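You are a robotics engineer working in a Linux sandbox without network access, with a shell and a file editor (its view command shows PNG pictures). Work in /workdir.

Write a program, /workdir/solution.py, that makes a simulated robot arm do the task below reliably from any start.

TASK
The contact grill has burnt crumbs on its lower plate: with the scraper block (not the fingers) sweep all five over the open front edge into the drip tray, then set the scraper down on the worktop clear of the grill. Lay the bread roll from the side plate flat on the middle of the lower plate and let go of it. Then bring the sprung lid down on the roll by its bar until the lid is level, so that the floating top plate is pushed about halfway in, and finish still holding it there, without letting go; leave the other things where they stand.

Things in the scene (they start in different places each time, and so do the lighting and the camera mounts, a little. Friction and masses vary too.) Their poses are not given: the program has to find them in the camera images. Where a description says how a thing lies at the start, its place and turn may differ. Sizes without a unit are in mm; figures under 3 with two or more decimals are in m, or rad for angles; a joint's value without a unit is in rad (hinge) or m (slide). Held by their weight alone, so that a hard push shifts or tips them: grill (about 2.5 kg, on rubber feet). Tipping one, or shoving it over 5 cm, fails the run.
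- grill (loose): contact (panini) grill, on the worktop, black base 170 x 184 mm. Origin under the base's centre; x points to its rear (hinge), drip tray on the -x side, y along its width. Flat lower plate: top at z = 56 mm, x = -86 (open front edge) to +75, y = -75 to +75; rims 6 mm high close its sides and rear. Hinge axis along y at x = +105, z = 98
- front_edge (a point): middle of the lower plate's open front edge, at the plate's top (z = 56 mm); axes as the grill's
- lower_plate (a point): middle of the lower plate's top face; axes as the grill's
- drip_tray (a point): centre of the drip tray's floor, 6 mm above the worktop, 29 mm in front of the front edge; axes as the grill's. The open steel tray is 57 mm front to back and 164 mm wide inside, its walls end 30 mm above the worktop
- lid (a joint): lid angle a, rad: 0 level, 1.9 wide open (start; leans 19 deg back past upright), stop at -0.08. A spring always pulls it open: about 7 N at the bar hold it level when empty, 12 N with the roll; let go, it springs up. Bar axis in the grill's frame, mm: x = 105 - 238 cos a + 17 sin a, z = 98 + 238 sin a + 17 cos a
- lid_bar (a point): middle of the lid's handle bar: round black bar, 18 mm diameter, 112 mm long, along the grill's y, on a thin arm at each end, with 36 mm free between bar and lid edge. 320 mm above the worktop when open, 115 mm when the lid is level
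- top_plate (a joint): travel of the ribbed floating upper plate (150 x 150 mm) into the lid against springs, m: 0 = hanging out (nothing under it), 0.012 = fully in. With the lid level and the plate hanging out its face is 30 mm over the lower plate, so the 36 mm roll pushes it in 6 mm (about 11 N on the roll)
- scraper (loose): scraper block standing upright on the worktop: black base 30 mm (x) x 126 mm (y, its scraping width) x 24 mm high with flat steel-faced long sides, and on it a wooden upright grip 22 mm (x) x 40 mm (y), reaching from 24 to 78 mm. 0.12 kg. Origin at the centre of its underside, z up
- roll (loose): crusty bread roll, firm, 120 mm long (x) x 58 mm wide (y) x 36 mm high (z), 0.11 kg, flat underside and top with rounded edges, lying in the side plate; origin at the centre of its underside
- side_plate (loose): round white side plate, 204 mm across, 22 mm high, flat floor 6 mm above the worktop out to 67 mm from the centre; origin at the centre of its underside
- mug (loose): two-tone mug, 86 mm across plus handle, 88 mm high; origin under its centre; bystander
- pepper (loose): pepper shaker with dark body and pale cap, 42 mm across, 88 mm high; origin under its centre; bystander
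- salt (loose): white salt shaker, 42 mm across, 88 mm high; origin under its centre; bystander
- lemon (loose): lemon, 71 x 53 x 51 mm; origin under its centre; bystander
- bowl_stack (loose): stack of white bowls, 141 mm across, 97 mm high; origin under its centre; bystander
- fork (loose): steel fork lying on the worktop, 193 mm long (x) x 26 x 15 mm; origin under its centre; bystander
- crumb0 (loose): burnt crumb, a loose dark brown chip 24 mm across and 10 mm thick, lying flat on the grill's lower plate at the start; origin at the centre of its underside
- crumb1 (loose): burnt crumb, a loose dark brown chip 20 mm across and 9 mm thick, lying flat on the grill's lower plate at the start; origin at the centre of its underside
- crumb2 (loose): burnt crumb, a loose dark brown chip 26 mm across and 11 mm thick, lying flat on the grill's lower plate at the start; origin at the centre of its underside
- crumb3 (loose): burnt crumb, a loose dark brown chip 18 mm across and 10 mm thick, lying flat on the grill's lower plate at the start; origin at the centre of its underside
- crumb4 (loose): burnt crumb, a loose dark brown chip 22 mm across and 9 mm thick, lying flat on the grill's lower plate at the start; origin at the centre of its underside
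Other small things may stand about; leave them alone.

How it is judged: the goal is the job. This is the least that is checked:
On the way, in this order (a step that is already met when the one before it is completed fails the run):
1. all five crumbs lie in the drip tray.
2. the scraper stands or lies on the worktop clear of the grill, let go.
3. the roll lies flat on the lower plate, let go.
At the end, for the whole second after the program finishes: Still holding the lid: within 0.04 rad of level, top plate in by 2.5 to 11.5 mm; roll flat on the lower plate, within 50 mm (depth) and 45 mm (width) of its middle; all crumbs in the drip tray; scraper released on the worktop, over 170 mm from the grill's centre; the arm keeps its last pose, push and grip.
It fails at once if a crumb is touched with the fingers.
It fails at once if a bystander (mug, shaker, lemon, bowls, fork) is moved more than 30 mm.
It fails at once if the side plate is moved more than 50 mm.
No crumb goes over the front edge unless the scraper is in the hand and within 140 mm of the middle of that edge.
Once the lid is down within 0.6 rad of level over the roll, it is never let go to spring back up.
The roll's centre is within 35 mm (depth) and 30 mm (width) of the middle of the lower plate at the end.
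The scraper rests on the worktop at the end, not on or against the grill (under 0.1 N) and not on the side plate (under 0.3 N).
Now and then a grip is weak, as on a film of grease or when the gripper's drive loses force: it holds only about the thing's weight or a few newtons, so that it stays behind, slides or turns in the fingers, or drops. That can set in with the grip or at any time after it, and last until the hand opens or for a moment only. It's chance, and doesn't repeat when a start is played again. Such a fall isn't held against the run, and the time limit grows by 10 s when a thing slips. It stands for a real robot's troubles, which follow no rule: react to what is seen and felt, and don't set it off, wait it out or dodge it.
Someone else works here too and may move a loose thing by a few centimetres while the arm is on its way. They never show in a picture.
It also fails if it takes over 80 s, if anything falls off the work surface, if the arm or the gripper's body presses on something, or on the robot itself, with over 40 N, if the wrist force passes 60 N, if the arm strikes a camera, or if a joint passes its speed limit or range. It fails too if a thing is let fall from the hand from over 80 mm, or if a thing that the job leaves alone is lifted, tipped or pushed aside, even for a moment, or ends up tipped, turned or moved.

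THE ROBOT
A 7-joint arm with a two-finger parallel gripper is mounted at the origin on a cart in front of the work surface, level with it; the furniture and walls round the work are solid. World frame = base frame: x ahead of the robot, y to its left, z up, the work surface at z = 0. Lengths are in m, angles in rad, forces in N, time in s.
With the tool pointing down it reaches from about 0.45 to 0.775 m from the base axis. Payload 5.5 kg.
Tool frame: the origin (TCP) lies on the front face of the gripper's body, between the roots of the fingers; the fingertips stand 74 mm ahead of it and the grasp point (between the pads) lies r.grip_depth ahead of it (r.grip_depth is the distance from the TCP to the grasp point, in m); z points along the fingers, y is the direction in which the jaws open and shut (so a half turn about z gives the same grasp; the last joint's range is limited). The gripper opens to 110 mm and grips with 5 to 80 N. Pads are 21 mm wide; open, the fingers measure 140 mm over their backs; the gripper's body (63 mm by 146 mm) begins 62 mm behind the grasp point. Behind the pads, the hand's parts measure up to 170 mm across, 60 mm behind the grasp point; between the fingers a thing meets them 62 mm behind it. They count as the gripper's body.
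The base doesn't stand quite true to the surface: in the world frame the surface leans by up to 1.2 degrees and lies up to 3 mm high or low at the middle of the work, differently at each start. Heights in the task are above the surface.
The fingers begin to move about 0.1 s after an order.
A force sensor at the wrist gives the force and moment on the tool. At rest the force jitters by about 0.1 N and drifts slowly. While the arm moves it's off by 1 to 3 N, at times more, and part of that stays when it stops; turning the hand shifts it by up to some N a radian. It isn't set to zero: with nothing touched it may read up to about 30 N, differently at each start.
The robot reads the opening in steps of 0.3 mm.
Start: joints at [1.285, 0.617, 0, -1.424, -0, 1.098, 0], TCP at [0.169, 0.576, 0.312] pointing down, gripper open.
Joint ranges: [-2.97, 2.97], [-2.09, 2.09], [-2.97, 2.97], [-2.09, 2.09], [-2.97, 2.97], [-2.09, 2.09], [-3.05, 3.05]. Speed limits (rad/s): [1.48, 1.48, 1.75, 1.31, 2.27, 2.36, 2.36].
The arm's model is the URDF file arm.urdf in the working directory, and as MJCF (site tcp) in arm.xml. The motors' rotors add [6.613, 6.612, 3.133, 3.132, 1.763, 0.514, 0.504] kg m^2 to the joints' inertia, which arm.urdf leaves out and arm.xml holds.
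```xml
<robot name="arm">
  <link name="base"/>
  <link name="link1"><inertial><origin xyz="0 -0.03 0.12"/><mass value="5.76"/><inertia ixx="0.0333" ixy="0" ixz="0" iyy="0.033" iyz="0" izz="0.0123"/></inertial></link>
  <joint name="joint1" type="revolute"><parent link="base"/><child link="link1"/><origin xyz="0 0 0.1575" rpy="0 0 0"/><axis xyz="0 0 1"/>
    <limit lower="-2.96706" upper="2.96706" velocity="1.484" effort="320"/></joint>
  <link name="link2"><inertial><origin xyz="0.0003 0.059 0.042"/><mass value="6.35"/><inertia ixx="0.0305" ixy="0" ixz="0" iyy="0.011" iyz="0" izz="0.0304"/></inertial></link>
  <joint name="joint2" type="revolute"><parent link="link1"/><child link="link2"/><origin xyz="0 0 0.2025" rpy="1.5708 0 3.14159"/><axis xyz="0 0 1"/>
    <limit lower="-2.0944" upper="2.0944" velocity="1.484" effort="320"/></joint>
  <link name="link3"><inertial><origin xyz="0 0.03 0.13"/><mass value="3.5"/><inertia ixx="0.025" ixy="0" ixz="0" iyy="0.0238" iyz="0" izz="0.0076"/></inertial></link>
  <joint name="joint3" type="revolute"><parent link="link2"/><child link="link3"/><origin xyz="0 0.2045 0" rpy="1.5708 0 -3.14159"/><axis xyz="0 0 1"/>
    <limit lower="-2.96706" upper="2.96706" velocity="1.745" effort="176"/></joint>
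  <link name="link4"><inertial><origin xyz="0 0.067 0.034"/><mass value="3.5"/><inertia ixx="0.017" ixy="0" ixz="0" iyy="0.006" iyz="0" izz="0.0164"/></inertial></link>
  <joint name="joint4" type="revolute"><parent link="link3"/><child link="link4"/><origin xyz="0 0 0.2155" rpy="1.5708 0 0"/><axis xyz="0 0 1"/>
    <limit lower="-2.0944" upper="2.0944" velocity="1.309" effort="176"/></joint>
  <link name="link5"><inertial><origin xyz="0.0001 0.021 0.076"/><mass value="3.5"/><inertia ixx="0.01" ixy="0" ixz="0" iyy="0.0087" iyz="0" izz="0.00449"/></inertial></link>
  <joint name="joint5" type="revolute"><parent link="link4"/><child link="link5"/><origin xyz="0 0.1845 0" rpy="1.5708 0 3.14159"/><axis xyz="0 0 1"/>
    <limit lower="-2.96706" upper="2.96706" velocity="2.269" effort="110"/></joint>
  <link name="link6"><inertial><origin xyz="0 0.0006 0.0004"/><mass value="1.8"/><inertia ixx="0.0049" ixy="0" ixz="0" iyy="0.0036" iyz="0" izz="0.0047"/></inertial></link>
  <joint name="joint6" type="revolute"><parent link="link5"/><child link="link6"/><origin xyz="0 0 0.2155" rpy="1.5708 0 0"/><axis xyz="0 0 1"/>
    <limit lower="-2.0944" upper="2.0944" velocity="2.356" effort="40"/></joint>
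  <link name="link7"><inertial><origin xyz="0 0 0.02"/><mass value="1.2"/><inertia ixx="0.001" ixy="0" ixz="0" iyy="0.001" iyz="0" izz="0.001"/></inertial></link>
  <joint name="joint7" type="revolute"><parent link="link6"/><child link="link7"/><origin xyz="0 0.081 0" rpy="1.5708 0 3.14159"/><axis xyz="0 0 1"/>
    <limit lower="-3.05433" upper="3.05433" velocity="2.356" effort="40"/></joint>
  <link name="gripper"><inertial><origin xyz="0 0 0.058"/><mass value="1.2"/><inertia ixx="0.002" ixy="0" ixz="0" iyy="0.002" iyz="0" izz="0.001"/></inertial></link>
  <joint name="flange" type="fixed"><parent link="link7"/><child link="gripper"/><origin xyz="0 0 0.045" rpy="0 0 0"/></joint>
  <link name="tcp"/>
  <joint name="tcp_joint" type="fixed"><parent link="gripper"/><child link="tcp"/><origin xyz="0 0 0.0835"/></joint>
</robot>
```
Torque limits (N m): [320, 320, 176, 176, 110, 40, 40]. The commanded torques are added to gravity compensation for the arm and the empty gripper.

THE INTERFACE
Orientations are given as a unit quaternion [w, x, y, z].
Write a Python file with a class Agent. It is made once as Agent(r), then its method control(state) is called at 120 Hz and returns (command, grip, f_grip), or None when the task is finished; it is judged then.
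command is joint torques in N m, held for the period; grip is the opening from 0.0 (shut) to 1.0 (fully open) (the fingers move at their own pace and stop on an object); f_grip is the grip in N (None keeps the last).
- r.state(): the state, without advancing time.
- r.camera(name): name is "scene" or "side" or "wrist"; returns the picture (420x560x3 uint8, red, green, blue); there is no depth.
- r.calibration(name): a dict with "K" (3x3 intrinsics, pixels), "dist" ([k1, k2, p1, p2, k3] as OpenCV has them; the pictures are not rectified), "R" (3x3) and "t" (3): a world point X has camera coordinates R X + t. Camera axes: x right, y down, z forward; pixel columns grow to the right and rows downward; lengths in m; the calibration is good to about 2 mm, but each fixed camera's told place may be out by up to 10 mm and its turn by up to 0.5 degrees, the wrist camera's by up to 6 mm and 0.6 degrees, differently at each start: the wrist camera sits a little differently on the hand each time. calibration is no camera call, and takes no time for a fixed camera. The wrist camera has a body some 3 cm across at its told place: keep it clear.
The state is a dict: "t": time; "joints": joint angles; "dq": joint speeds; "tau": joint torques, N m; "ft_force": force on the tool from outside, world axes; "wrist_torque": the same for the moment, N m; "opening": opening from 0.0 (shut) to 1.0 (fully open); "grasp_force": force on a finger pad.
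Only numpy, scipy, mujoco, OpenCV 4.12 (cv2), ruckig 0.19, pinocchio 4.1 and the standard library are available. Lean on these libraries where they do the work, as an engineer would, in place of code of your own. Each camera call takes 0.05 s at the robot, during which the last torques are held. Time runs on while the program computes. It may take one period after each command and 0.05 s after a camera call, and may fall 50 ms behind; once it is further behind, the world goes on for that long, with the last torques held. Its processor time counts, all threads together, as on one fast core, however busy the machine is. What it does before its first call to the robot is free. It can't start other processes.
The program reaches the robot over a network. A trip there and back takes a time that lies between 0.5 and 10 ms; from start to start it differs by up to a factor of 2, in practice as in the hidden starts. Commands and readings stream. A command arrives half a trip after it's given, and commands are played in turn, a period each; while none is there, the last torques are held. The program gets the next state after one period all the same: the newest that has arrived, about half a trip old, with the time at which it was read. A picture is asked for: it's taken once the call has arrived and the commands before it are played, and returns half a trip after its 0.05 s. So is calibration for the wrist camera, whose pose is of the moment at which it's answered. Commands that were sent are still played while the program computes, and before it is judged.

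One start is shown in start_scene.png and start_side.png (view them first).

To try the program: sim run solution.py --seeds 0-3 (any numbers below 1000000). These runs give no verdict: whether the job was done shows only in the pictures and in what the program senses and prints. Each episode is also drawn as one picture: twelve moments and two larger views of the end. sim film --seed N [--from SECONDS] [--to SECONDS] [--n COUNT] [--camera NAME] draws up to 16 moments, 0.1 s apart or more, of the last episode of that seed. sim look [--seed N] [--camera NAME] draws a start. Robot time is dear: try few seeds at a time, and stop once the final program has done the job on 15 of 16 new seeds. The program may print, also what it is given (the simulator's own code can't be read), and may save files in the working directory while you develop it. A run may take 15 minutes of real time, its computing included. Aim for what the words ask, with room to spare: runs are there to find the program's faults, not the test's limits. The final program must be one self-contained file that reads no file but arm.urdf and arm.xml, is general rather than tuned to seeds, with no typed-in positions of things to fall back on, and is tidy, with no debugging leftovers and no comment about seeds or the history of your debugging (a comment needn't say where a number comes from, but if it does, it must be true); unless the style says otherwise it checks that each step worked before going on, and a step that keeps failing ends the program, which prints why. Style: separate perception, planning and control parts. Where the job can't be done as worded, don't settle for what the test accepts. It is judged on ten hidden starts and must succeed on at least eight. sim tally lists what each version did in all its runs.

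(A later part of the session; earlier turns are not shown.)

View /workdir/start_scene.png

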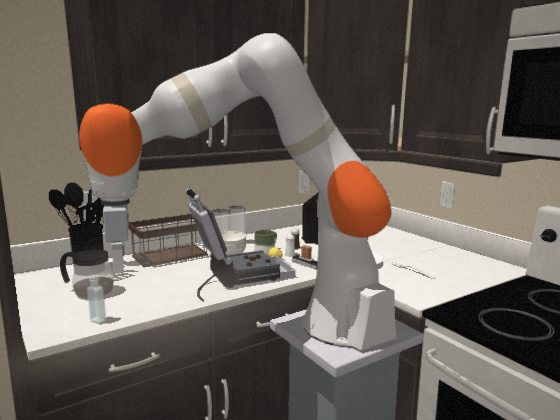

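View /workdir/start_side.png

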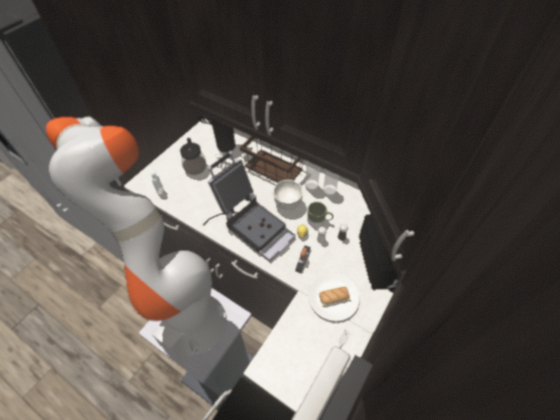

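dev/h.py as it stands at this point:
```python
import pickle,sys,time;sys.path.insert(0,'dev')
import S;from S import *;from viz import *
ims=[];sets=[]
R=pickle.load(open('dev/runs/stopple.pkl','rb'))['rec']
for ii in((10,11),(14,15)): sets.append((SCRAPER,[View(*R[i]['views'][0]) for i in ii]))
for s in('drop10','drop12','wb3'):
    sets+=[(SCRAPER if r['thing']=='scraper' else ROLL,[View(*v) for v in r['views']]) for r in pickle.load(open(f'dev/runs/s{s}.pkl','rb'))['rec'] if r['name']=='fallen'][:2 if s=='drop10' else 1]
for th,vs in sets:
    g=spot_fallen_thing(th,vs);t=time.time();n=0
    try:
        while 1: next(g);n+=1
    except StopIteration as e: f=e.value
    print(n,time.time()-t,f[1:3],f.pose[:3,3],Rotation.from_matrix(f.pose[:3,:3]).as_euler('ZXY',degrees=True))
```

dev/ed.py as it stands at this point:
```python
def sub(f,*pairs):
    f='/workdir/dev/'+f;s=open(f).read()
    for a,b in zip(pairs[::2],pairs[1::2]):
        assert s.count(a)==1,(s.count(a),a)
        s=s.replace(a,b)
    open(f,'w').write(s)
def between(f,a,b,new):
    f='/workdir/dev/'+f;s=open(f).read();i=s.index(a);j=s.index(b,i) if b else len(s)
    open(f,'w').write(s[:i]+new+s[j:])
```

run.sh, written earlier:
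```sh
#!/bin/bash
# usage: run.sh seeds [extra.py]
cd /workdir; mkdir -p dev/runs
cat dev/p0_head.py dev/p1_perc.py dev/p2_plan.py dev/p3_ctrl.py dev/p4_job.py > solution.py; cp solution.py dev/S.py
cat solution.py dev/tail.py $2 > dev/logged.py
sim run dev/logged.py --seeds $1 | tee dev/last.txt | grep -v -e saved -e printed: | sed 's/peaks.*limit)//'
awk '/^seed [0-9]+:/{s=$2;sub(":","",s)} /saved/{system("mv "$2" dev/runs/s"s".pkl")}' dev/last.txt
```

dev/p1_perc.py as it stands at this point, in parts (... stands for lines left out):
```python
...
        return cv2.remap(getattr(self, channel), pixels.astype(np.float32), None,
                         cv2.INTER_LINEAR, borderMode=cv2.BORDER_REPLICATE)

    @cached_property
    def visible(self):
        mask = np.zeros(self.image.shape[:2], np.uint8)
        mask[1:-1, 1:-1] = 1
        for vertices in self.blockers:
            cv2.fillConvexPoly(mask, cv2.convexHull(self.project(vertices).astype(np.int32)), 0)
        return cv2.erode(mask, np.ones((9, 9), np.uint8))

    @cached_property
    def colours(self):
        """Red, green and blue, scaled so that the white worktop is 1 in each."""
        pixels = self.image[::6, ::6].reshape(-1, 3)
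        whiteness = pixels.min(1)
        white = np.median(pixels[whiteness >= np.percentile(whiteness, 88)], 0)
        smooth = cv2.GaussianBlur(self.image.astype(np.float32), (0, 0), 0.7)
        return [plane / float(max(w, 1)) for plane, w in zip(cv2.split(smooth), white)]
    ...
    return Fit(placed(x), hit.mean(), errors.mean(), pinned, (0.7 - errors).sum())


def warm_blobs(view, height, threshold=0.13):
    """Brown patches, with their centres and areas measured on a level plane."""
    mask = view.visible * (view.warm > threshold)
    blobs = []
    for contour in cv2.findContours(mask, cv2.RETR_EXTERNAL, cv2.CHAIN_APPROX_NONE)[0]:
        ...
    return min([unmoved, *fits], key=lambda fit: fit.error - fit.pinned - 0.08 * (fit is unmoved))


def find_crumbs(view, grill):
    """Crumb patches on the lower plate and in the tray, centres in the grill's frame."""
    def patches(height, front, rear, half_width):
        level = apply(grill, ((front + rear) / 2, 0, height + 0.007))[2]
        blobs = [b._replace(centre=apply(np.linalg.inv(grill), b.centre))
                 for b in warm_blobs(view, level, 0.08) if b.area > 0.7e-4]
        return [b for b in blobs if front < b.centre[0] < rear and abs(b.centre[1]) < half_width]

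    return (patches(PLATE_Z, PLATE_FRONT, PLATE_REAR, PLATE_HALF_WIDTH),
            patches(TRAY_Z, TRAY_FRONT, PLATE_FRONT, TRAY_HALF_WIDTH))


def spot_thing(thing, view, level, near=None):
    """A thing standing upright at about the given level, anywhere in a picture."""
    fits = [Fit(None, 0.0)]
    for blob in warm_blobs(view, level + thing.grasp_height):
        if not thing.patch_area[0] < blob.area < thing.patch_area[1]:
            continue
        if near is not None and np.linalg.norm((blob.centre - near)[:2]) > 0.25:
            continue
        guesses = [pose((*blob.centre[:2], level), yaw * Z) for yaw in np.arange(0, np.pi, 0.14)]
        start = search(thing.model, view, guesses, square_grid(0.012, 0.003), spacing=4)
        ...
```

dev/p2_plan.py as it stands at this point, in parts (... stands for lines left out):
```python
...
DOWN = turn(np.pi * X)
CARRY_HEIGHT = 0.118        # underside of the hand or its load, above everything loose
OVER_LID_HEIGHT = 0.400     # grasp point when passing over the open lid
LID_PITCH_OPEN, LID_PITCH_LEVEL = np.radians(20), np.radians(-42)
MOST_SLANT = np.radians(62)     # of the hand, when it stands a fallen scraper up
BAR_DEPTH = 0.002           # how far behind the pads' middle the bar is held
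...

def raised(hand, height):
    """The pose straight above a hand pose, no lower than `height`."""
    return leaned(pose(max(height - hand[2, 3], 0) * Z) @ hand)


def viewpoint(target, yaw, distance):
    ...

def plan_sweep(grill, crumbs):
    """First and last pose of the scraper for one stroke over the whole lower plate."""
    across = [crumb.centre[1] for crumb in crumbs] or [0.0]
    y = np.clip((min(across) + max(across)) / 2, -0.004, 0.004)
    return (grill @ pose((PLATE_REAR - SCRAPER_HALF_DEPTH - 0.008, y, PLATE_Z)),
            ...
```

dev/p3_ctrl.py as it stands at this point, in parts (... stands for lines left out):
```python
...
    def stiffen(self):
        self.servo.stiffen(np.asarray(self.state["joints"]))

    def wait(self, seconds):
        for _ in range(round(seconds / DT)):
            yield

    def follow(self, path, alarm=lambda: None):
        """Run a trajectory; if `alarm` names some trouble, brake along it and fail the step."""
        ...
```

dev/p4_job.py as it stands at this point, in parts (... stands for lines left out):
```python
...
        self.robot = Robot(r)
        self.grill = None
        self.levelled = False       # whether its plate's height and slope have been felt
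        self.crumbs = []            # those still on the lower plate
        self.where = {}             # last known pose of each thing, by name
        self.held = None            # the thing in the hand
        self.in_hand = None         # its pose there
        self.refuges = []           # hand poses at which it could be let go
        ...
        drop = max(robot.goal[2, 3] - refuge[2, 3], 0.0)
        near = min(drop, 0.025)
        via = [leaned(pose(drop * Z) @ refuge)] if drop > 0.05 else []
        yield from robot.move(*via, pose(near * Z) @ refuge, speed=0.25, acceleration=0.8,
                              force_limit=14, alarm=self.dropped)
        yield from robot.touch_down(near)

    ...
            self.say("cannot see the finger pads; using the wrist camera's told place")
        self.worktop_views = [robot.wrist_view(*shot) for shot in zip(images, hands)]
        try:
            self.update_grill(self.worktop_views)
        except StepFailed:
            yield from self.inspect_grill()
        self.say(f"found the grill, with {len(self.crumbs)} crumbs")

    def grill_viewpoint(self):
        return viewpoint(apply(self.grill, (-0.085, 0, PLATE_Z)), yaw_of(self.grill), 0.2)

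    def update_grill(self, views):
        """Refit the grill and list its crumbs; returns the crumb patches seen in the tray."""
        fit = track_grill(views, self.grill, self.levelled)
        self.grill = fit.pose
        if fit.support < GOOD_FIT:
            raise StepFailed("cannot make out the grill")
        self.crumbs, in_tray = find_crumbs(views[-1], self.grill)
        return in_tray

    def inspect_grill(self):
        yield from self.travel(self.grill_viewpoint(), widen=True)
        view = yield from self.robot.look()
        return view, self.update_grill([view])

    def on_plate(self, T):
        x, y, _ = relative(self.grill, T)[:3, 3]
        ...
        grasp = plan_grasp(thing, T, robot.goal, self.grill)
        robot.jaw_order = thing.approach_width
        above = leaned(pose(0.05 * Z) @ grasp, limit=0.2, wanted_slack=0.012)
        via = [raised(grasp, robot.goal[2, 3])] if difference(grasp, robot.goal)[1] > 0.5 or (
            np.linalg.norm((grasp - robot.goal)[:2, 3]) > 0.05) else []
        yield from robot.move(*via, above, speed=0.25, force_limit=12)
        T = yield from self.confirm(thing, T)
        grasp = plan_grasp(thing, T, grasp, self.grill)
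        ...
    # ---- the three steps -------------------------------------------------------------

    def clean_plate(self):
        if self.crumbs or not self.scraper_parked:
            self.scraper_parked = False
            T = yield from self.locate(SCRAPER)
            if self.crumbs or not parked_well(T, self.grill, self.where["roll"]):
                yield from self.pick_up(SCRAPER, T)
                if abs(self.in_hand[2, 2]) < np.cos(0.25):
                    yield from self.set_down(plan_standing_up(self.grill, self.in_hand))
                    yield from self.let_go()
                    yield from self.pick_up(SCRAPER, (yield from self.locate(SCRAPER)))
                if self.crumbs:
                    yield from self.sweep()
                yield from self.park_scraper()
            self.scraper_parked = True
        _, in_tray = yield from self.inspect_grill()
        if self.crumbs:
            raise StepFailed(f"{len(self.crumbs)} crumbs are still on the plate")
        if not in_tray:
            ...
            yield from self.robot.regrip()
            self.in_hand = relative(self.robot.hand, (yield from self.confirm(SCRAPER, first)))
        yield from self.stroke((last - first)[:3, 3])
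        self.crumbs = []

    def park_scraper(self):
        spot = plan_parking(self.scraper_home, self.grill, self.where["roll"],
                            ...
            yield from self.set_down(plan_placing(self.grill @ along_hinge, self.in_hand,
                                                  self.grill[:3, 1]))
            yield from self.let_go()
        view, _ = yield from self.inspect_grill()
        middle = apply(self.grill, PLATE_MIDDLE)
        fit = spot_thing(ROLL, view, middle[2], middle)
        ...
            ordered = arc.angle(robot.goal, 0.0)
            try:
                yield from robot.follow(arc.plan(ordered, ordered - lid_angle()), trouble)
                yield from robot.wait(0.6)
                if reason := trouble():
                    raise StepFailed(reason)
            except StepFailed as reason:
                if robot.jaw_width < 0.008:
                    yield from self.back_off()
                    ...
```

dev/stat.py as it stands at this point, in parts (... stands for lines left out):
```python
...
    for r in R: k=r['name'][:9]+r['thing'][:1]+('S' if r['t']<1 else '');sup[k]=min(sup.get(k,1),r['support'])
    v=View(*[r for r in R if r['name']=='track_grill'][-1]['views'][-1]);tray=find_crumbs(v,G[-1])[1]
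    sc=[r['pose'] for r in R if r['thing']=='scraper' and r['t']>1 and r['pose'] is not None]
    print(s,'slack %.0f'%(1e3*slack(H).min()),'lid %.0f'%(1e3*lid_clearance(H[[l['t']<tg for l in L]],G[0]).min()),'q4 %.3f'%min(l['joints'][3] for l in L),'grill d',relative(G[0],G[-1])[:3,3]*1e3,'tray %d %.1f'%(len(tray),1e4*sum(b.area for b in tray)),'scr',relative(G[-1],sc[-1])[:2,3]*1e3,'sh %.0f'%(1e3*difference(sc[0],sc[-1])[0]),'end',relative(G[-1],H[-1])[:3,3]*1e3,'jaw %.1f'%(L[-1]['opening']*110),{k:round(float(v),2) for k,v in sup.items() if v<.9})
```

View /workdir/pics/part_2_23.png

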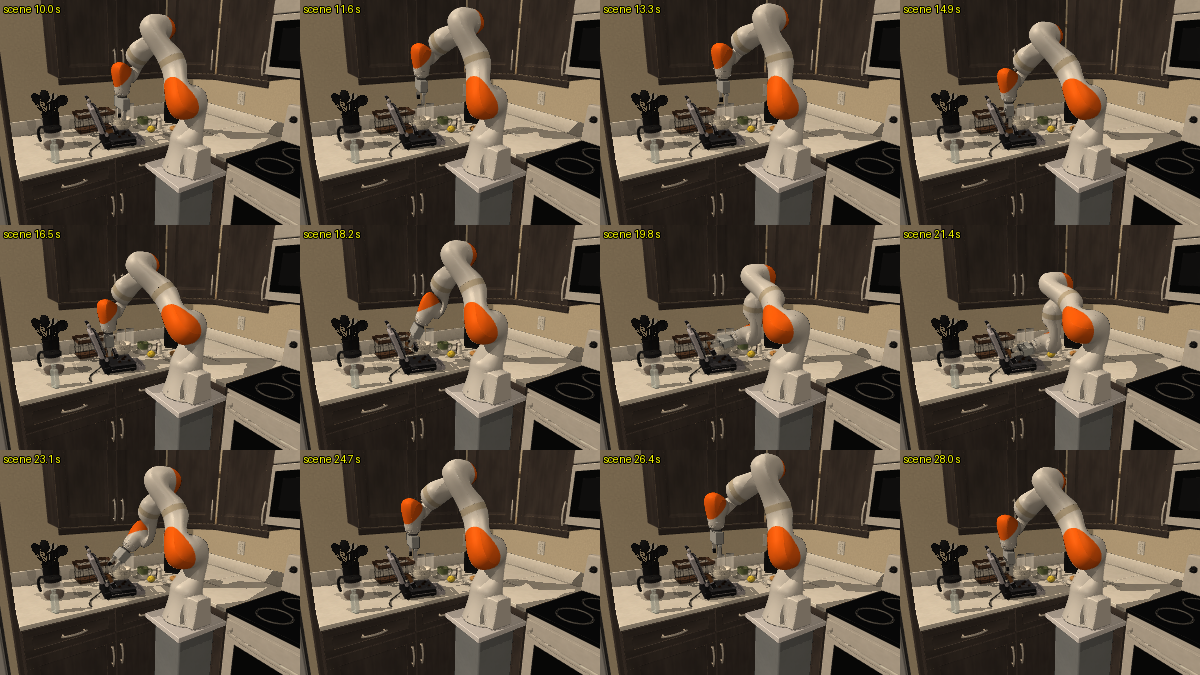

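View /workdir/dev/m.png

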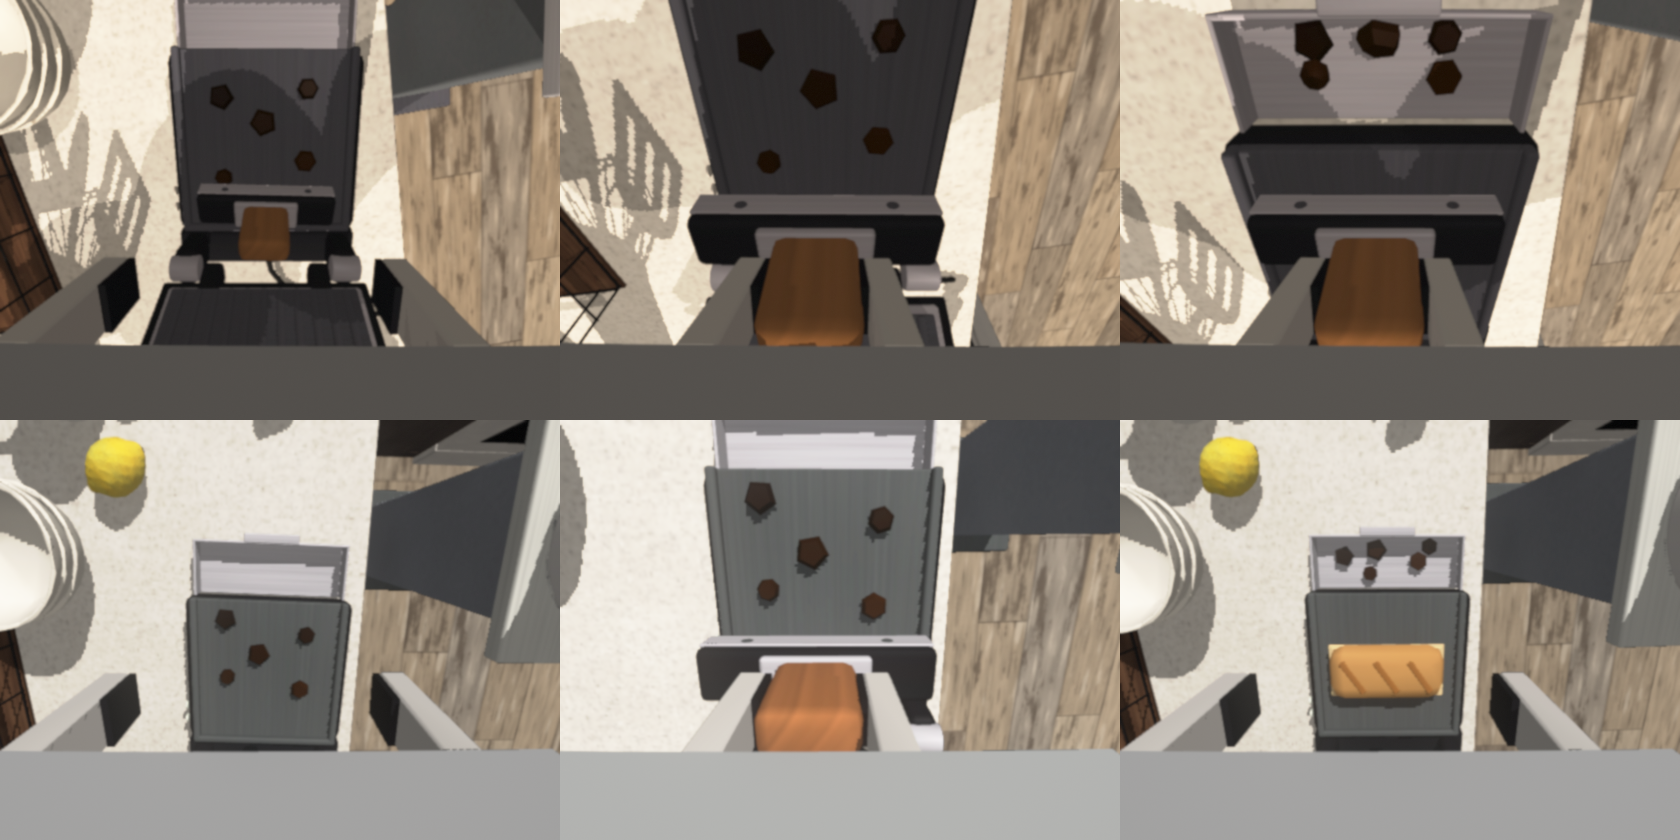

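```bash
cd /workdir; cat > dev/h.py <<'E'
import pickle,sys,glob,re;sys.path.insert(0,'dev')
from S import *
for f in sorted(glob.glob('dev/runs/s[0-9]*.pkl')):
    R=[r for r in pickle.load(open(f,'rb'))['rec'] if r['name']=='track_grill' and len(r['views'][-1][3])==3][:2];o=[]
    for k,r in enumerate(R):
        v=View(*r['views'][-1]);red,g,b=v.colours;v.rb=cv2.GaussianBlur(np.log((red+.02)/(b+.02)),(0,0),1.2)
        for (x0,x1,hw,z) in[(-.084,.07,.072,.062),(-.143,-.09,.08,.012)]:
            Xg,Yg=np.meshgrid(np.arange(x0,x1,.001),np.arange(-hw,hw,.001));P=v.sample('rb',v.project(apply(r['pose'],np.stack([Xg,Yg,0*Xg+z],-1))));P=P-np.median(P)
            P=cv2.morphologyEx(P,cv2.MORPH_ERODE,cv2.getStructuringElement(cv2.MORPH_ELLIPSE,(9,9)));pk=[]
            for i in range(6 if (k==0)==(z>.05) else 1):
                _,m,_,l=cv2.minMaxLoc(P);pk.append(round(m,2));cv2.circle(P,l,14,-1,-1)
            o.append(pk)
    print(f[10:-4],*o)
E
python dev/h.py
```

```text
0 [0.85, 0.8, 0.62, 0.52, 0.49, 0.05] [0.01] [0.0] [0.71, 0.58, 0.56, 0.44, 0.4, 0.0]
1 [0.96, 0.78, 0.67, 0.45, 0.35, 0.03] [0.02] [0.04] [0.29, 0.25, 0.23, 0.18, 0.17, 0.02]
10 [1.32, 1.07, 1.0, 0.9, 0.6, 0.0] [0.0]
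11 [1.29, 1.03, 0.93, 0.9, 0.72, 0.0] [0.0] [0.0] [1.08, 0.72, 0.71, 0.71, 0.67, 0.0]
12 [1.22, 1.0, 0.86, 0.73, 0.53, 0.01] [0.0] [0.0] [0.59, 0.59, 0.4, 0.36, 0.31, 0.0]
13 [0.72, 0.57, 0.46, 0.45, 0.33, 0.04] [0.01] [0.05] [0.39, 0.24, 0.23, 0.19, 0.16, 0.0]
2 [0.65, 0.56, 0.54, 0.53, 0.47, 0.06] [0.0] [0.85] [0.0, 0.0, 0.0, 0.0, 0.0, 0.0]
20 [0.7, 0.59, 0.5, 0.42, 0.28, 0.02] [0.01] [0.01] [0.42, 0.34, 0.23, 0.19, 0.14, 0.01]
23 [1.18, 1.04, 1.0, 0.92, 0.8, 0.02] [0.0] [0.01] [0.88, 0.79, 0.69, 0.49, 0.47, 0.01]
24 [1.31, 1.04, 0.96, 0.86, 0.67, 0.05] [0.0] [0.01] [0.85, 0.65, 0.52, 0.51, 0.4, 0.0]
25 [1.31, 1.24, 1.18, 0.96, 0.92, 0.01] [0.0] [0.01] [1.13, 0.93, 0.85, 0.71, 0.67, 0.0]
3 [0.94, 0.88, 0.78, 0.66, 0.64, 0.07] [0.0]
4 [0.68, 0.65, 0.47, 0.42, 0.28, 0.01] [0.0] [0.01] [0.36, 0.27, 0.19, 0.17, 0.1, 0.0]
5 [0.91, 0.81, 0.66, 0.55, 0.43, 0.03] [0.02] [0.01] [0.59, 0.53, 0.48, 0.38, 0.36, 0.02]
6 [1.06, 0.89, 0.8, 0.67, 0.65, 0.02] [0.01] [0.01] [0.77, 0.64, 0.42, 0.41, 0.34, 0.01]
7 [0.96, 0.91, 0.73, 0.65, 0.54, 0.05] [0.0] [0.01] [0.64, 0.54, 0.51, 0.42, 0.39, 0.02]
8 [0.99, 0.93, 0.74, 0.57, 0.56, 0.01] [0.0] [0.01] [0.7, 0.63, 0.56, 0.49, 0.46, 0.0]
```

```bash
cd /workdir/dev; python - <<'E'
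from ed import *
between('p1_perc.py','def find_crumbs','def spot_thing','''def find_crumbs(view, grill):
    """Places (x, y in the grill's frame) of the crumbs on the lower plate and in the tray."""
    def crumbs_on(height, front, rear, half_width, threshold):
        x, y = np.meshgrid(np.arange(front, rear, 0.001), np.arange(-half_width, half_width, 0.001))
        points = apply(grill, np.stack([x, y, np.full_like(x, height + 0.006)], -1))
        redness = view.sample("redness", view.project(points))
        redness = cv2.erode(redness - np.median(redness),
                            cv2.getStructuringElement(cv2.MORPH_ELLIPSE, (9, 9)))
        places = []
        while redness.max() > threshold and len(places) < CRUMB_COUNT:
            row, column = np.unravel_index(redness.argmax(), redness.shape)
            places.append((x[row, column], y[row, column]))
            cv2.circle(redness, (int(column), int(row)), 15, 0, cv2.FILLED)
        return places

    return (crumbs_on(PLATE_Z, PLATE_FRONT, PLATE_REAR - 0.005, PLATE_HALF_WIDTH - 0.002, 0.16),
            crumbs_on(TRAY_Z, TRAY_FRONT, PLATE_FRONT - 0.004, TRAY_HALF_WIDTH - 0.002, 0.06))


''')
sub('p1_perc.py','''    @cached_property
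    def bare''','''    @cached_property
    def redness(self):
        red, _, blue = self.colours
        return cv2.GaussianBlur(np.log((red + 0.02) / (blue + 0.02)), (0, 0), 1.2)

    @cached_property
    def bare''',"def warm_blobs(view, height, threshold=0.13)","def warm_blobs(view, height)","view.warm > threshold","view.warm > 0.13")
sub('p0_head.py',"X, Y, Z =","CRUMB_COUNT = 5\nX, Y, Z =")
sub('p2_plan.py',"[crumb.centre[1] for crumb in crumbs]","[y for _, y in crumbs]","np.radians(-42)","np.radians(-40)",
'''    return leaned(pose(max(height - hand[2, 3], 0) * Z) @ hand)
''','''    lifted = pose(max(height - hand[2, 3], 0) * Z) @ hand
    tilted = leaned(lifted, lifted[:3, 3] - 0.04 * Z)
    corner_drop = SCRAPER_HALF_WIDTH * difference(lifted, tilted)[1]
    return pose(max(height + corner_drop / 2 - tilted[2, 3], 0) * Z) @ tilted
''')
sub('p3_ctrl.py','''    def wait(self, seconds):
        for _ in range(round(seconds / DT)):
            yield
''','''    def wait(self, seconds, alarm=lambda: None):
        for _ in range(round(seconds / DT)):
            yield
            if trouble := alarm():
                raise StepFailed(trouble)
''')
sub('p4_job.py','''robot.wait(0.6)
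                if reason := trouble():
                    raise StepFailed(reason)
''','''robot.wait(0.6, trouble)
''','''        yield from robot.move(*via, pose(near * Z) @ refuge, speed=0.25, acceleration=0.8,
                              force_limit=14, alarm=self.dropped)''','''        above = leaned(pose(near * Z) @ refuge, limit=0.2, wanted_slack=0.005)
        yield from robot.move(*via, above, speed=0.25, acceleration=0.8, force_limit=14,
                              alarm=self.dropped)''',
'''        try:
            self.update_grill(self.worktop_views)
        except StepFailed:
            yield from self.inspect_grill()
''','''        try:
            view = self.worktop_views[-1]
            self.update_grill(self.worktop_views)
        except StepFailed:
            view = yield from self.inspect_grill()
        self.crumbs, _ = find_crumbs(view, self.grill)
''','''        """Refit the grill and list its crumbs; returns the crumb patches seen in the tray."""
''','','''        self.crumbs, in_tray = find_crumbs(views[-1], self.grill)
        return in_tray
''','',"        return view, self.update_grill([view])","        self.update_grill([view])\n        return view","view, _ = yield from self.inspect_grill()","view = yield from self.inspect_grill()",
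"        self.crumbs = []            # those still on the lower plate\n","        self.crumbs = []            # those last seen on the lower plate\n        self.needs_sweep = True\n",
"if self.crumbs or not self.scraper_parked","if self.needs_sweep or not self.scraper_parked","if self.crumbs or not parked_well","if self.needs_sweep or not parked_well","                if self.crumbs:\n","                if self.needs_sweep:\n","[:3, 3])\n        self.crumbs = []\n","[:3, 3])\n        self.needs_sweep = False\n",
'''        via = [raised(grasp, robot.goal[2, 3])] if difference(grasp, robot.goal)[1] > 0.5 or (
            np.linalg.norm((grasp - robot.goal)[:2, 3]) > 0.05) else []
''','''        lined_up = (difference(grasp, robot.goal)[1] < 0.5
                    and np.linalg.norm((grasp - robot.goal)[:2, 3]) < 0.05)
        via = [] if lined_up else [raised(grasp, robot.goal[2, 3])]
''',"speed=0.25, force_limit=12","speed=0.25, force_limit=15")
between('p4_job.py',"        _, in_tray = yield","    def sweep",'''        view = yield from self.inspect_grill()
        self.crumbs, in_tray = find_crumbs(view, self.grill)
        if self.crumbs:
            self.needs_sweep = True
            raise StepFailed(f"{len(self.crumbs)} crumbs are still on the plate")
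        if len(in_tray) < CRUMB_COUNT - 2:      # a heap can hide one or two
            raise JobFailed(f"the plate is clear but only {len(in_tray)} crumbs are in the tray")
        self.say(f"the plate is clear, {len(in_tray)} crumbs show in the tray "
                 "and the scraper is put away")

''')
import re
s=open('dry.py').read();s=re.sub(r"S.find_crumbs=.*?;S.clutter","S.find_crumbs=lambda *a:([],[0]*5);S.clutter",s);open('dry.py','w').write(s)
sub('stat.py',"'tray %d %.1f'%(len(tray),1e4*sum(b.area for b in tray))","'tray %d'%len(tray)")
E
cd ..; cat dev/p[0-4]_*.py > dev/S.py;export OMP_NUM_THREADS=1 OPENBLAS_NUM_THREADS=1; python dev/dry.py 200 n|uniq; python dev/dry.py 60 fall|uniq; cat dev/p4_job.py; awk 'length>100' dev/S.py; dev/run.sh 30-37; python dev/stat.py $(seq 30 37)
```

```text
t slack lid fingers low speed acc q4
[[35.567 -0.001  0.006  0.026  0.09   0.648  5.187 -2.055]
 [36.395  0.009  0.021  0.027  0.097  0.649  5.188 -2.023]
 [37.525  0.014  0.021  0.027  0.102  0.65   5.299 -2.016]
 [39.151  0.025  0.021  0.027  0.105  0.65   7.828 -1.925]
 [40.142  0.038  0.021  0.028  0.105  0.65  18.296 -1.835]]
0 troubled
t slack lid fingers low speed acc q4
[[46.758  0.001  0.     0.005  0.094  0.649 68.445 -2.057]
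 [52.631  0.009  0.012  0.013  0.097  0.65  72.663 -2.052]
 [56.108  0.011  0.021  0.017  0.102  0.65  79.581 -2.018]
 [58.058  0.023  0.021  0.026  0.105  0.651 83.176 -1.93 ]
 [58.858  0.026  0.028  0.029  0.105  0.653 84.295 -1.852]]
0 troubled
# ======================================================================================
# The job
# ======================================================================================

GOOD_FIT = 0.65
ATTEMPTS = 5
ROLL_TOLERANCE = 0.012


class Agent:
    def __init__(self, r):
        self.robot = Robot(r)
        self.grill = None
        self.levelled = False       # whether its plate's height and slope have been felt
        self.crumbs = []            # those last seen on the lower plate
        self.needs_sweep = True
        self.where = {}             # last known pose of each thing, by name
        self.held = None            # the thing in the hand
        self.in_hand = None         # its pose there
        self.refuges = []           # hand poses at which it could be let go
        self.scraper_home = None
        self.scraper_parked = False
        self.worktop_views = []
        self.steps = self.job()

    def control(self, state):
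        self.robot.sense(state)
        try:
            next(self.steps)
        except StopIteration:
            return None
        except (JobFailed, StepFailed) as reason:
            self.say(f"giving up: {reason}")
            return None
        return self.robot.command()

    def say(self, text):
        print(f"[{self.robot.state['t']:5.1f} s] {text}")

    def job(self):
        yield from self.survey()
        for step in (self.clean_plate, self.load_roll, self.close_lid):
            for _ in range(ATTEMPTS):
                try:
                    yield from step()
                    break
                except StepFailed as reason:
                    self.say(f"{step.__name__}: {reason}")
                    yield from self.recover()
            else:
                raise JobFailed(f"{step.__name__} failed {ATTEMPTS} times")

    def recover(self):
        """Get to an empty hand above everything loose, setting down whatever is still held."""
        robot = self.robot
        robot.stiffen()
        if self.held:
            try:
                if not self.dropped():
                    yield from self.take_refuge()
            except StepFailed as reason:
                self.say(reason)
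            yield from self.let_go()
        yield from robot.move(raised(robot.goal, CARRY_HEIGHT + 0.04), force_limit=45)

    def take_refuge(self):
        """Lower a badly held load onto the nearest place known to be fit for it."""
        robot = self.robot
        robot.grip_force = 80.0
        distances = [np.linalg.norm((hand - robot.goal)[:2, 3]) for hand in self.refuges]
        refuge = self.refuges[np.argmin(distances)]
        drop = max(robot.goal[2, 3] - refuge[2, 3], 0.0)
        near = min(drop, 0.025)
        via = [leaned(pose(drop * Z) @ refuge)] if drop > 0.05 else []
        above = leaned(pose(near * Z) @ refuge, limit=0.2, wanted_slack=0.005)
        yield from robot.move(*via, above, speed=0.25, acceleration=0.8, force_limit=14,
                              alarm=self.dropped)
        yield from robot.touch_down(near)

    # ---- finding things --------------------------------------------------------------

    def survey(self):
        """Find everything roughly from the side, then calibrate the wrist camera."""
        robot = self.robot
        for _ in range(ATTEMPTS):
            view = yield from robot.look("side")
            fits = {"grill": spot_grill(view), "scraper": spot_thing(SCRAPER, view, 0.0),
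                    "roll": spot_thing(ROLL, view, SIDE_PLATE_Z)}
            missing = [name for name, fit in fits.items() if fit.support < 0.3]
            if not missing:
                break
        else:
            raise JobFailed(f"cannot see the {' or the '.join(missing)}")
        self.grill = fits.pop("grill").pose
        self.where = {name: fit.pose for name, fit in fits.items()}
        yield from robot.wait(0.1)

        overview = viewpoint(apply(self.grill, (-0.14, 0, PLATE_Z)), yaw_of(self.grill),
                             OVER_LID_HEIGHT - PLATE_Z)
        yield from robot.move(raised(robot.goal, OVER_LID_HEIGHT), overview)
        images, hands = [(yield from robot.look()).image], [robot.hand]
        yield from robot.move(self.grill_viewpoint())
        images.append((yield from robot.look()).image)
        hands.append(robot.hand)
        fit = calibrate_mount(images, robot.calibration["wrist"], robot.mount)
        if fit.support > GOOD_FIT:
            robot.mount = fit.pose
        else:
            self.say("cannot see the finger pads; using the wrist camera's told place")
        self.worktop_views = [robot.wrist_view(*shot) for shot in zip(images, hands)]
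        try:
            view = self.worktop_views[-1]
            self.update_grill(self.worktop_views)
        except StepFailed:
            view = yield from self.inspect_grill()
        self.crumbs, _ = find_crumbs(view, self.grill)
        self.say(f"found the grill, with {len(self.crumbs)} crumbs")

    def grill_viewpoint(self):
        return viewpoint(apply(self.grill, (-0.085, 0, PLATE_Z)), yaw_of(self.grill), 0.2)

    def update_grill(self, views):
        fit = track_grill(views, self.grill, self.levelled)
        self.grill = fit.pose
        if fit.support < GOOD_FIT:
            raise StepFailed("cannot make out the grill")

    def inspect_grill(self):
        yield from self.travel(self.grill_viewpoint(), widen=True)
        view = yield from self.robot.look()
        self.update_grill([view])
        return view

    def on_plate(self, T):
        x, y, _ = relative(self.grill, T)[:3, 3]
        return PLATE_FRONT < x < PLATE_REAR and abs(y) < PLATE_HALF_WIDTH

    def locate(self, thing):
        """Accurate pose of a thing, from wrist pictures taken above its last known place."""
        robot, last = self.robot, self.where[thing.name]
        if self.on_plate(last):
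            level = self.grill[2, 3] + PLATE_Z
        else:
            level = SIDE_PLATE_Z if thing is ROLL else 0.0
        centre = np.r_[apply(last, thing.grasp_height * Z)[:2], level + thing.grasp_height]
        x, y, z = apply(np.linalg.inv(self.grill), centre)
        if x > TRAY_FRONT:
            centre, yaw = apply(self.grill, (min(x, 0.03), y, z)), yaw_of(self.grill)
        else:
            upright = pose((*centre[:2], level), yaw_of(last) * Z)
            yaw = to_coordinates(plan_grasp(thing, upright, robot.goal, self.grill))[5]
        yield from self.travel(viewpoint(centre, yaw, 0.13), widen=True)
        view = yield from robot.look()
        fit = spot_thing(thing, view, level, centre)
        if fit.support < 0.9:
            views = []
            for side in (-1, 1):
                target = centre + self.grill[:3, :3] @ (-0.02, side * 0.045, 0)
                yield from robot.move(viewpoint(target, yaw, 0.18))
                views.append((yield from robot.look()))
            fit = spot_thing(thing, views[1], level, centre)
            if fit.support < 0.9 or fit.error > 0.25:
                fit = yield from robot.think(spot_fallen_thing(thing, views))
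        if fit.support < GOOD_FIT:
            raise StepFailed(f"cannot make out the {thing.name}")
        if thing is SCRAPER and self.scraper_home is None:
            self.scraper_home = fit.pose
            self.worktop_views.append(view)
        self.where[thing.name] = fit.pose
        return fit.pose

    # ---- handling things -------------------------------------------------------------

    def dropped(self):
        if self.held and self.robot.jaw_width < self.held.width - 0.012:
            return f"the {self.held.name} slipped out of the fingers"
        return None

    def grip_trouble(self):
        if self.held and self.robot.grip_is_weak:
            return f"the grip on the {self.held.name} went weak"
        return self.dropped()

    def travel(self, target, widen=False):
        """Go up, across and down to a hand pose, with the load clear of everything loose."""
        robot = self.robot
        height = CARRY_HEIGHT + (self.held.grasp_height if self.held else 0.035)

        def watch():
            if widen and robot.hand[2, 3] > height - 0.03:
                robot.jaw_order = JAW_STROKE
            return self.grip_trouble()

        yield from robot.move(raised(robot.goal, height), raised(target, height), target,
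                              speed=0.3 if self.held else 0.5, alarm=watch)
        if widen and robot.jaw_width < JAW_STROKE - 0.001:
            yield from robot.jaws(JAW_STROKE)

    def confirm(self, thing, T):
        """A closer look at a thing that should still be at `T`."""
        fit = track_thing(thing, (yield from self.robot.look()), T)
        shift, angle = difference(T, fit.pose)
        if fit.support < 0.6 or shift > 0.012 or angle > 0.15:
            raise StepFailed(f"the {thing.name} is no longer where it was")
        return fit.pose

    def pick_up(self, thing, T):
        robot = self.robot
        grasp = plan_grasp(thing, T, robot.goal, self.grill)
        robot.jaw_order = thing.approach_width
        above = leaned(pose(0.05 * Z) @ grasp, limit=0.2, wanted_slack=0.012)
        lined_up = (difference(grasp, robot.goal)[1] < 0.5
                    and np.linalg.norm((grasp - robot.goal)[:2, 3]) < 0.05)
        via = [] if lined_up else [raised(grasp, robot.goal[2, 3])]
        yield from robot.move(*via, above, speed=0.25, force_limit=15)
        T = yield from self.confirm(thing, T)
        grasp = plan_grasp(thing, T, grasp, self.grill)
        yield from robot.move(grasp, speed=0.08, force_limit=9)
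        T = yield from self.confirm(thing, T)
        yield from robot.wait(0.05)
        robot.servo.soften(grasp[:3, :3], (1500, 600, 600), (0, 0, 0))
        yield from robot.jaws(0.0, thing.force)
        robot.stiffen()
        self.held, self.in_hand = thing, settle_in_jaws(relative(robot.hand, T))
        self.refuges = [robot.goal]
        if abs(robot.jaw_width - thing.width) > 0.006:
            raise StepFailed(f"the fingers did not close properly on the {thing.name}")
        yield from robot.move(raised(robot.goal, robot.goal[2, 3] + 0.02), alarm=self.grip_trouble)
        if not self.still_seated((yield from robot.look())):
            raise StepFailed(f"the {thing.name} did not come up with the hand")

    def still_seated(self, view):
        """Whether the load sits in the hand as it did; if so, its pose there is refined."""
        expected = self.robot.hand @ self.in_hand
        fit = track_thing(self.held, view, expected)
        shift, angle = difference(expected, fit.pose)
        if fit.support < 0.4 or shift > 0.008 or angle > 0.1:
            return False
        self.in_hand = settle_in_jaws(relative(self.robot.hand, fit.pose))
        return True

    def set_down(self, hand):
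        """Lower the held thing by touch to where it rests with the hand at about `hand`."""
        robot = self.robot
        upright = pose(0.012 * Z) @ hand
        tilted = leaned(upright, limit=0.12, wanted_slack=0.012)
        corner_drop = SCRAPER_HALF_WIDTH * difference(upright, tilted)[1]
        hand = pose((corner_drop - 0.012) * Z) @ tilted
        self.refuges.append(hand)
        yield from self.travel(pose(0.009 * Z) @ hand)
        if not (yield from robot.touch_down(0.025)):
            raise StepFailed(f"felt no support under the {self.held.name}")

    def let_go(self):
        thing, self.held = self.held, None
        self.where[thing.name] = self.robot.hand @ self.in_hand
        yield from self.robot.jaws(thing.approach_width)

    def hover_over(self, target):
        """Bring the load over its place on the plate and refit the grill if it has been moved.

        Returns whether the load still sits in the hand as it was taken.
        """
        hand = plan_placing(target, self.in_hand, target[:3, 0])
        self.refuges.append(hand)
        offset = self.grill[:3, :3] @ (-0.02, 0, CARRY_HEIGHT + 0.005 - PLATE_Z)
        yield from self.travel(leaned(pose(offset) @ hand))
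        view = yield from self.robot.look()
        seated = self.still_seated(view)
        load = self.robot.hand @ self.in_hand
        past_load = View(view.image, self.robot.calibration["wrist"], view.camera, view.blockers
                         + [apply(load, part.vertices) for part in self.held.model])
        fit = track_grill([past_load], self.grill, self.levelled)
        moved = abs(relative(self.grill, fit.pose)[:2, 3]).max() > 0.005
        if moved and fit.pinned and fit.support > 0.8:
            self.say("the grill has been moved")
            self.grill = fit.pose
        return seated

    # ---- the three steps -------------------------------------------------------------

    def clean_plate(self):
        if self.needs_sweep or not self.scraper_parked:
            self.scraper_parked = False
            T = yield from self.locate(SCRAPER)
            if self.needs_sweep or not parked_well(T, self.grill, self.where["roll"]):
                yield from self.pick_up(SCRAPER, T)
                if abs(self.in_hand[2, 2]) < np.cos(0.25):
                    yield from self.set_down(plan_standing_up(self.grill, self.in_hand))
                    yield from self.let_go()
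                    yield from self.pick_up(SCRAPER, (yield from self.locate(SCRAPER)))
                if self.needs_sweep:
                    yield from self.sweep()
                yield from self.park_scraper()
            self.scraper_parked = True
        view = yield from self.inspect_grill()
        self.crumbs, in_tray = find_crumbs(view, self.grill)
        if self.crumbs:
            self.needs_sweep = True
            raise StepFailed(f"{len(self.crumbs)} crumbs are still on the plate")
        if len(in_tray) < CRUMB_COUNT - 2:      # a heap can hide one or two
            raise JobFailed(f"the plate is clear but only {len(in_tray)} crumbs are in the tray")
        self.say(f"the plate is clear, {len(in_tray)} crumbs show in the tray "
                 "and the scraper is put away")

    def sweep(self):
        if not (yield from self.hover_over(plan_sweep(self.grill, self.crumbs)[0])):
            raise StepFailed("the scraper shifted in the fingers on the way")
        first, last = plan_sweep(self.grill, self.crumbs)
        yield from self.set_down(plan_placing(first, self.in_hand, self.grill[:3, 0]))
        if self.robot.jaw_width > SCRAPER.width + 0.0002:       # it is wedged askew
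            yield from self.robot.regrip()
            self.in_hand = relative(self.robot.hand, (yield from self.confirm(SCRAPER, first)))
        yield from self.stroke((last - first)[:3, 3])
        self.needs_sweep = False

    def park_scraper(self):
        spot = plan_parking(self.scraper_home, self.grill, self.where["roll"],
                            lambda points: clutter(self.worktop_views, points))
        yield from self.set_down(plan_placing(spot, self.in_hand, self.robot.goal[:3, 0]))
        yield from self.let_go()
        yield from self.confirm(SCRAPER, spot)

    def stroke(self, travel):
        """Draw the scraper along the plate, bearing on it lightly, and lift it off."""
        robot, up = self.robot, self.grill[:3, 2]
        start, hands = robot.goal, []

        def trouble():
            hands.append(robot.hand)
            if abs((robot.hand - start)[:3, 3] @ up) > 0.007:
                return "the scraper did not keep its height on the plate"
            return self.grip_trouble()

        robot.servo.soften(self.grill[:3, :3], (2500, 2000, 400), (1, 1, 0), push=-4.0 * Z)
        try:
            yield from robot.move(pose(travel) @ start, speed=0.05, acceleration=0.3, alarm=trouble)
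        finally:
            self.refuges = [pose(0.8 * (robot.hand - start)[:3, 3] * (1, 1, 0)) @ start]
        robot.stiffen()
        yield from robot.move(pose(0.012 * up - 0.2 * travel) @ robot.goal, alarm=self.dropped)
        if not self.still_seated((yield from robot.look())):
            raise StepFailed("the scraper shifted in the fingers during the stroke")
        touched = (np.array(hands[len(hands) // 4:]) @ self.in_hand)[:, :3, 3]
        felt = level_by_touch(self.grill, touched)
        shift, angle = difference(self.grill, felt)
        if shift < 0.004 and angle < 0.03:
            self.grill, self.levelled = felt, True

    def off_middle(self, roll):
        return np.linalg.norm(relative(self.grill, roll)[:3, 3] - PLATE_MIDDLE)

    def load_roll(self):
        T = yield from self.locate(ROLL)
        if self.off_middle(T) > ROLL_TOLERANCE:
            yield from self.pick_up(ROLL, T)
            along_hinge = pose(PLATE_MIDDLE, np.pi / 2 * Z)
            if not (yield from self.hover_over(self.grill @ along_hinge)):
                raise StepFailed("the roll shifted in the fingers on the way")
            yield from self.set_down(plan_placing(self.grill @ along_hinge, self.in_hand,
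                                                  self.grill[:3, 1]))
            yield from self.let_go()
        view = yield from self.inspect_grill()
        middle = apply(self.grill, PLATE_MIDDLE)
        fit = spot_thing(ROLL, view, middle[2], middle)
        if fit.support < GOOD_FIT:
            raise StepFailed("the roll does not lie flat on the plate")
        self.where["roll"] = fit.pose
        if self.off_middle(fit.pose) > ROLL_TOLERANCE + 0.004:
            raise StepFailed("the roll is not on the middle of the plate")
        self.say(f"the roll lies {1000 * self.off_middle(fit.pose):.0f} mm from the plate's middle")

    def close_lid(self):
        robot = self.robot
        arc = LidArc(self.grill)
        yield from self.take_bar(arc)
        rest = robot.force

        def lid_angle():
            return arc.angle(robot.hand, robot.jaw_width)

        def trouble():
            robot.servo.soften(arc.axes(lid_angle()), (2500, 1000, 2500), (0, 0, 1))
            if np.linalg.norm(robot.force - rest) > 35:
                raise JobFailed("the lid is blocked")
            if robot.grip_is_weak or not 0.008 < robot.jaw_width < 2 * BAR_RADIUS + 0.003:
                return "the grip on the bar went weak"
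            return None

        for _ in range(2 * ATTEMPTS):
            ordered = arc.angle(robot.goal, 0.0)
            try:
                yield from robot.follow(arc.plan(ordered, ordered - lid_angle()), trouble)
                yield from robot.wait(0.6, trouble)
            except StepFailed as reason:
                if robot.jaw_width < 0.008:
                    yield from self.back_off()
                    raise StepFailed("the bar slipped out of the fingers")
                self.say(f"{reason}; gripping again")
                yield from robot.regrip()
                continue
            push = (robot.force - rest) @ arc.axes(0.0)[:, 2]
            if abs(lid_angle()) < 0.008 and push > 6:
                self.say(f"holding the lid {lid_angle():+.3f} rad from level with {push:.0f} N")
                return
        raise JobFailed("cannot hold the lid level")

    def take_bar(self, arc):
        robot = self.robot
        angle = LID_OPEN - 0.015
        grasp = arc.hand(angle)
        in_front = leaned(self.grill @ pose((0.06, 0, OVER_LID_HEIGHT), 1.0 * Z) @ DOWN)
        robot.jaw_order = 0.07
        yield from robot.move(in_front, leaned(grasp @ pose((0, -0.025, -0.065))), blend=0.05)
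        fit = track_open_bar((yield from robot.look()), self.grill)
        if fit.support < 0.4 or difference(self.grill, fit.pose)[0] > 0.012:
            yield from robot.move(in_front)
            yield from self.inspect_grill()
            raise StepFailed("the lid's bar is not where it should be")
        try:
            yield from robot.move(grasp @ pose(-0.035 * Z), grasp, speed=0.12, force_limit=9)
            robot.servo.soften(arc.axes(angle), (1500, 1000, 1000), (0, 0, 0))
            yield from robot.jaws(0.0, 30.0)
            if abs(robot.jaw_width - 2 * BAR_RADIUS) > 0.004:
                raise StepFailed("the fingers did not close on the bar")
        except StepFailed:
            yield from self.back_off()
            raise

    def back_off(self):
        robot = self.robot
        robot.stiffen()
        yield from robot.jaws(0.05)
        yield from robot.move(leaned(robot.goal @ pose(-0.07 * Z)), speed=0.15)
    around = np.maximum(drop - 0.6 * strength[:, None], 0) * (abs(offsets - offsets[peak, None]) < 2)
            and np.linalg.norm((corners - roll[:3, 3])[:, :2], axis=1).min() > SIDE_PLATE_RADIUS + 0.02)
seed 30: ran (42.06 s, 0.27 s of it while the program computed)
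  : {'wrist_N': 17.84, 'joint_speed': 0.65}
    [  4.1 s] found the grill, with 5 crumbs
    [ 20.7 s] the plate is clear, 5 crumbs show in the tray and the scraper is put away
    [ 32.3 s] the roll lies 2 mm from the plate's middle
    [ 40.6 s] holding the lid -0.002 rad from level with 18 N
seed 31: ran (45.18 s, 0.38 s of it while the program computed)
  : {'wrist_N': 16.81, 'joint_speed': 0.65}; upsets: ['scraper was moved 18 mm at 5.0 s']
    [  4.5 s] found the grill, with 5 crumbs
    [ 20.0 s] the plate is clear, 5 crumbs show in the tray and the scraper is put away
    [ 23.8 s] load_roll: the grip on the roll went weak
    [ 35.8 s] the roll lies 3 mm from the plate's middle
    [ 43.7 s] holding the lid -0.004 rad from level with 14 N
seed 32: ran (39.73 s, 0.29 s of it while the program computed)
  : {'wrist_N': 16.66, 'joint_speed': 0.65}
    [  4.2 s] found the grill, with 5 crumbs
    [ 19.7 s] the plate is clear, 5 crumbs show in the tray and the scraper is put away
    [ 30.3 s] the roll lies 3 mm from the plate's middle
    [ 38.2 s] holding the lid -0.006 rad from level with 15 N
seed 33: ran (50.77 s, 0.47 s of it while the program computed)
  : {'wrist_N': 15.47, 'joint_speed': 0.65}; upsets: ['scraper was moved 18 mm at 4.9 s']
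    [  4.2 s] found the grill, with 5 crumbs
    [  8.8 s] clean_plate: the grip on the scraper went weak
    [ 28.4 s] the plate is clear, 5 crumbs show in the tray and the scraper is put away
    [ 34.0 s] load_roll: the grip on the roll went weak
    [ 41.1 s] the roll lies 3 mm from the plate's middle
    [ 49.2 s] holding the lid -0.004 rad from level with 16 N
seed 34: ran (45.82 s, 0.35 s of it while the program computed)
  : {'wrist_N': 16.12, 'joint_speed': 0.65}
    [  4.7 s] found the grill, with 5 crumbs
    [  8.2 s] clean_plate: the grip on the scraper went weak
    [ 25.6 s] the plate is clear, 5 crumbs show in the tray and the scraper is put away
    [ 36.4 s] the roll lies 2 mm from the plate's middle
    [ 44.3 s] holding the lid -0.004 rad from level with 16 N
seed 35: ran (41.31 s, 0.32 s of it while the program computed)
  : {'wrist_N': 16.56, 'joint_speed': 0.65}; upsets: ['scraper was moved 22 mm at 5.1 s']
    [  4.7 s] found the grill, with 5 crumbs
    [ 21.1 s] the plate is clear, 5 crumbs show in the tray and the scraper is put away
    [ 31.9 s] the roll lies 2 mm from the plate's middle
    [ 39.8 s] holding the lid -0.002 rad from level with 16 N
seed 36: ran (41.98 s, 0.32 s of it while the program computed)
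  : {'wrist_N': 16.69, 'joint_speed': 0.65}
    [  4.2 s] found the grill, with 5 crumbs
    [ 20.8 s] the plate is clear, 5 crumbs show in the tray and the scraper is put away
    [ 32.5 s] the roll lies 2 mm from the plate's middle
    [ 40.5 s] holding the lid -0.002 rad from level with 16 N
seed 37: ran (46.43 s, 0.23 s of it while the program computed)
  : {'wrist_N': 17.49, 'joint_speed': 0.65}
    [  4.6 s] found the grill, with 5 crumbs
    [  8.1 s] clean_plate: the grip on the scraper went weak
    [ 25.9 s] the plate is clear, 5 crumbs show in the tray and the scraper is put away
    [ 37.1 s] the roll lies 2 mm from the plate's middle
    [ 45.0 s] holding the lid -0.004 rad from level with 18 N
seed 30 drawn, picture: /workdir/pics/film_37_30.png
seed 31 drawn, picture: /workdir/pics/film_37_31.png
seed 32 drawn, picture: /workdir/pics/film_37_32.png
seed 33 drawn, picture: /workdir/pics/film_37_33.png
seed 34 drawn, picture: /workdir/pics/film_37_34.png
seed 35 drawn, picture: /workdir/pics/film_37_35.png
seed 36 drawn, picture: /workdir/pics/film_37_36.png
seed 37 drawn, picture: /workdir/pics/film_37_37.png
8 run
30 slack 24 lid 21 q4 -2.020 grill d [0.1 0.1 0.2] tray 5 scr [-330.    15.4] sh 2 end [-131.9   -1.2  113.1] jaw 17.1 {}
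31 slack 26 lid 21 q4 -2.003 grill d [-0.1 -0.2  0.6] tray 5 scr [-218.4   40.5] sh 18 end [-132.5   -4.2  113.4] jaw 17.4 {}
32 slack 18 lid 21 q4 -2.039 grill d [-0.4  0.1  2.1] tray 5 scr [-223.7   66.4] sh 5 end [-132.8   -3.6  113.2] jaw 17.4 {'track_this': 0.89}
33 slack 23 lid 22 q4 -1.929 grill d [-0.6  0.1  3.5] tray 5 scr [-309.    14.7] sh 1 end [-132.7    0.3  113.4] jaw 17.1 {'spot_grilS': 0.9, 'calibrate': 0.84, 'track_this': 0.88}
34 slack 26 lid 21 q4 -1.978 grill d [-0.2 -0.3  1.9] tray 5 scr [-269.3   30.9] sh 1 end [-132.3    0.7  113.2] jaw 17.1 {}
35 slack 22 lid 20 q4 -1.955 grill d [-0.1  0.1 -0.1] tray 5 scr [-302.3    1.9] sh 0 end [-132.5    0.6  113.7] jaw 17.1 {'spot_grilS': 0.88}
36 slack 14 lid 21 q4 -1.997 grill d [-0.2  0.2  3.4] tray 5 scr [-341.4   38.5] sh 2 end [-132.     1.2  113.4] jaw 17.1 {}
37 slack 35 lid 19 q4 -1.973 grill d [-0.5 -0.1  2. ] tray 5 scr [-275.4   73.4] sh 2 end [-132.5    0.1  113.1] jaw 17.1 {'track_thir': 0.89}
```

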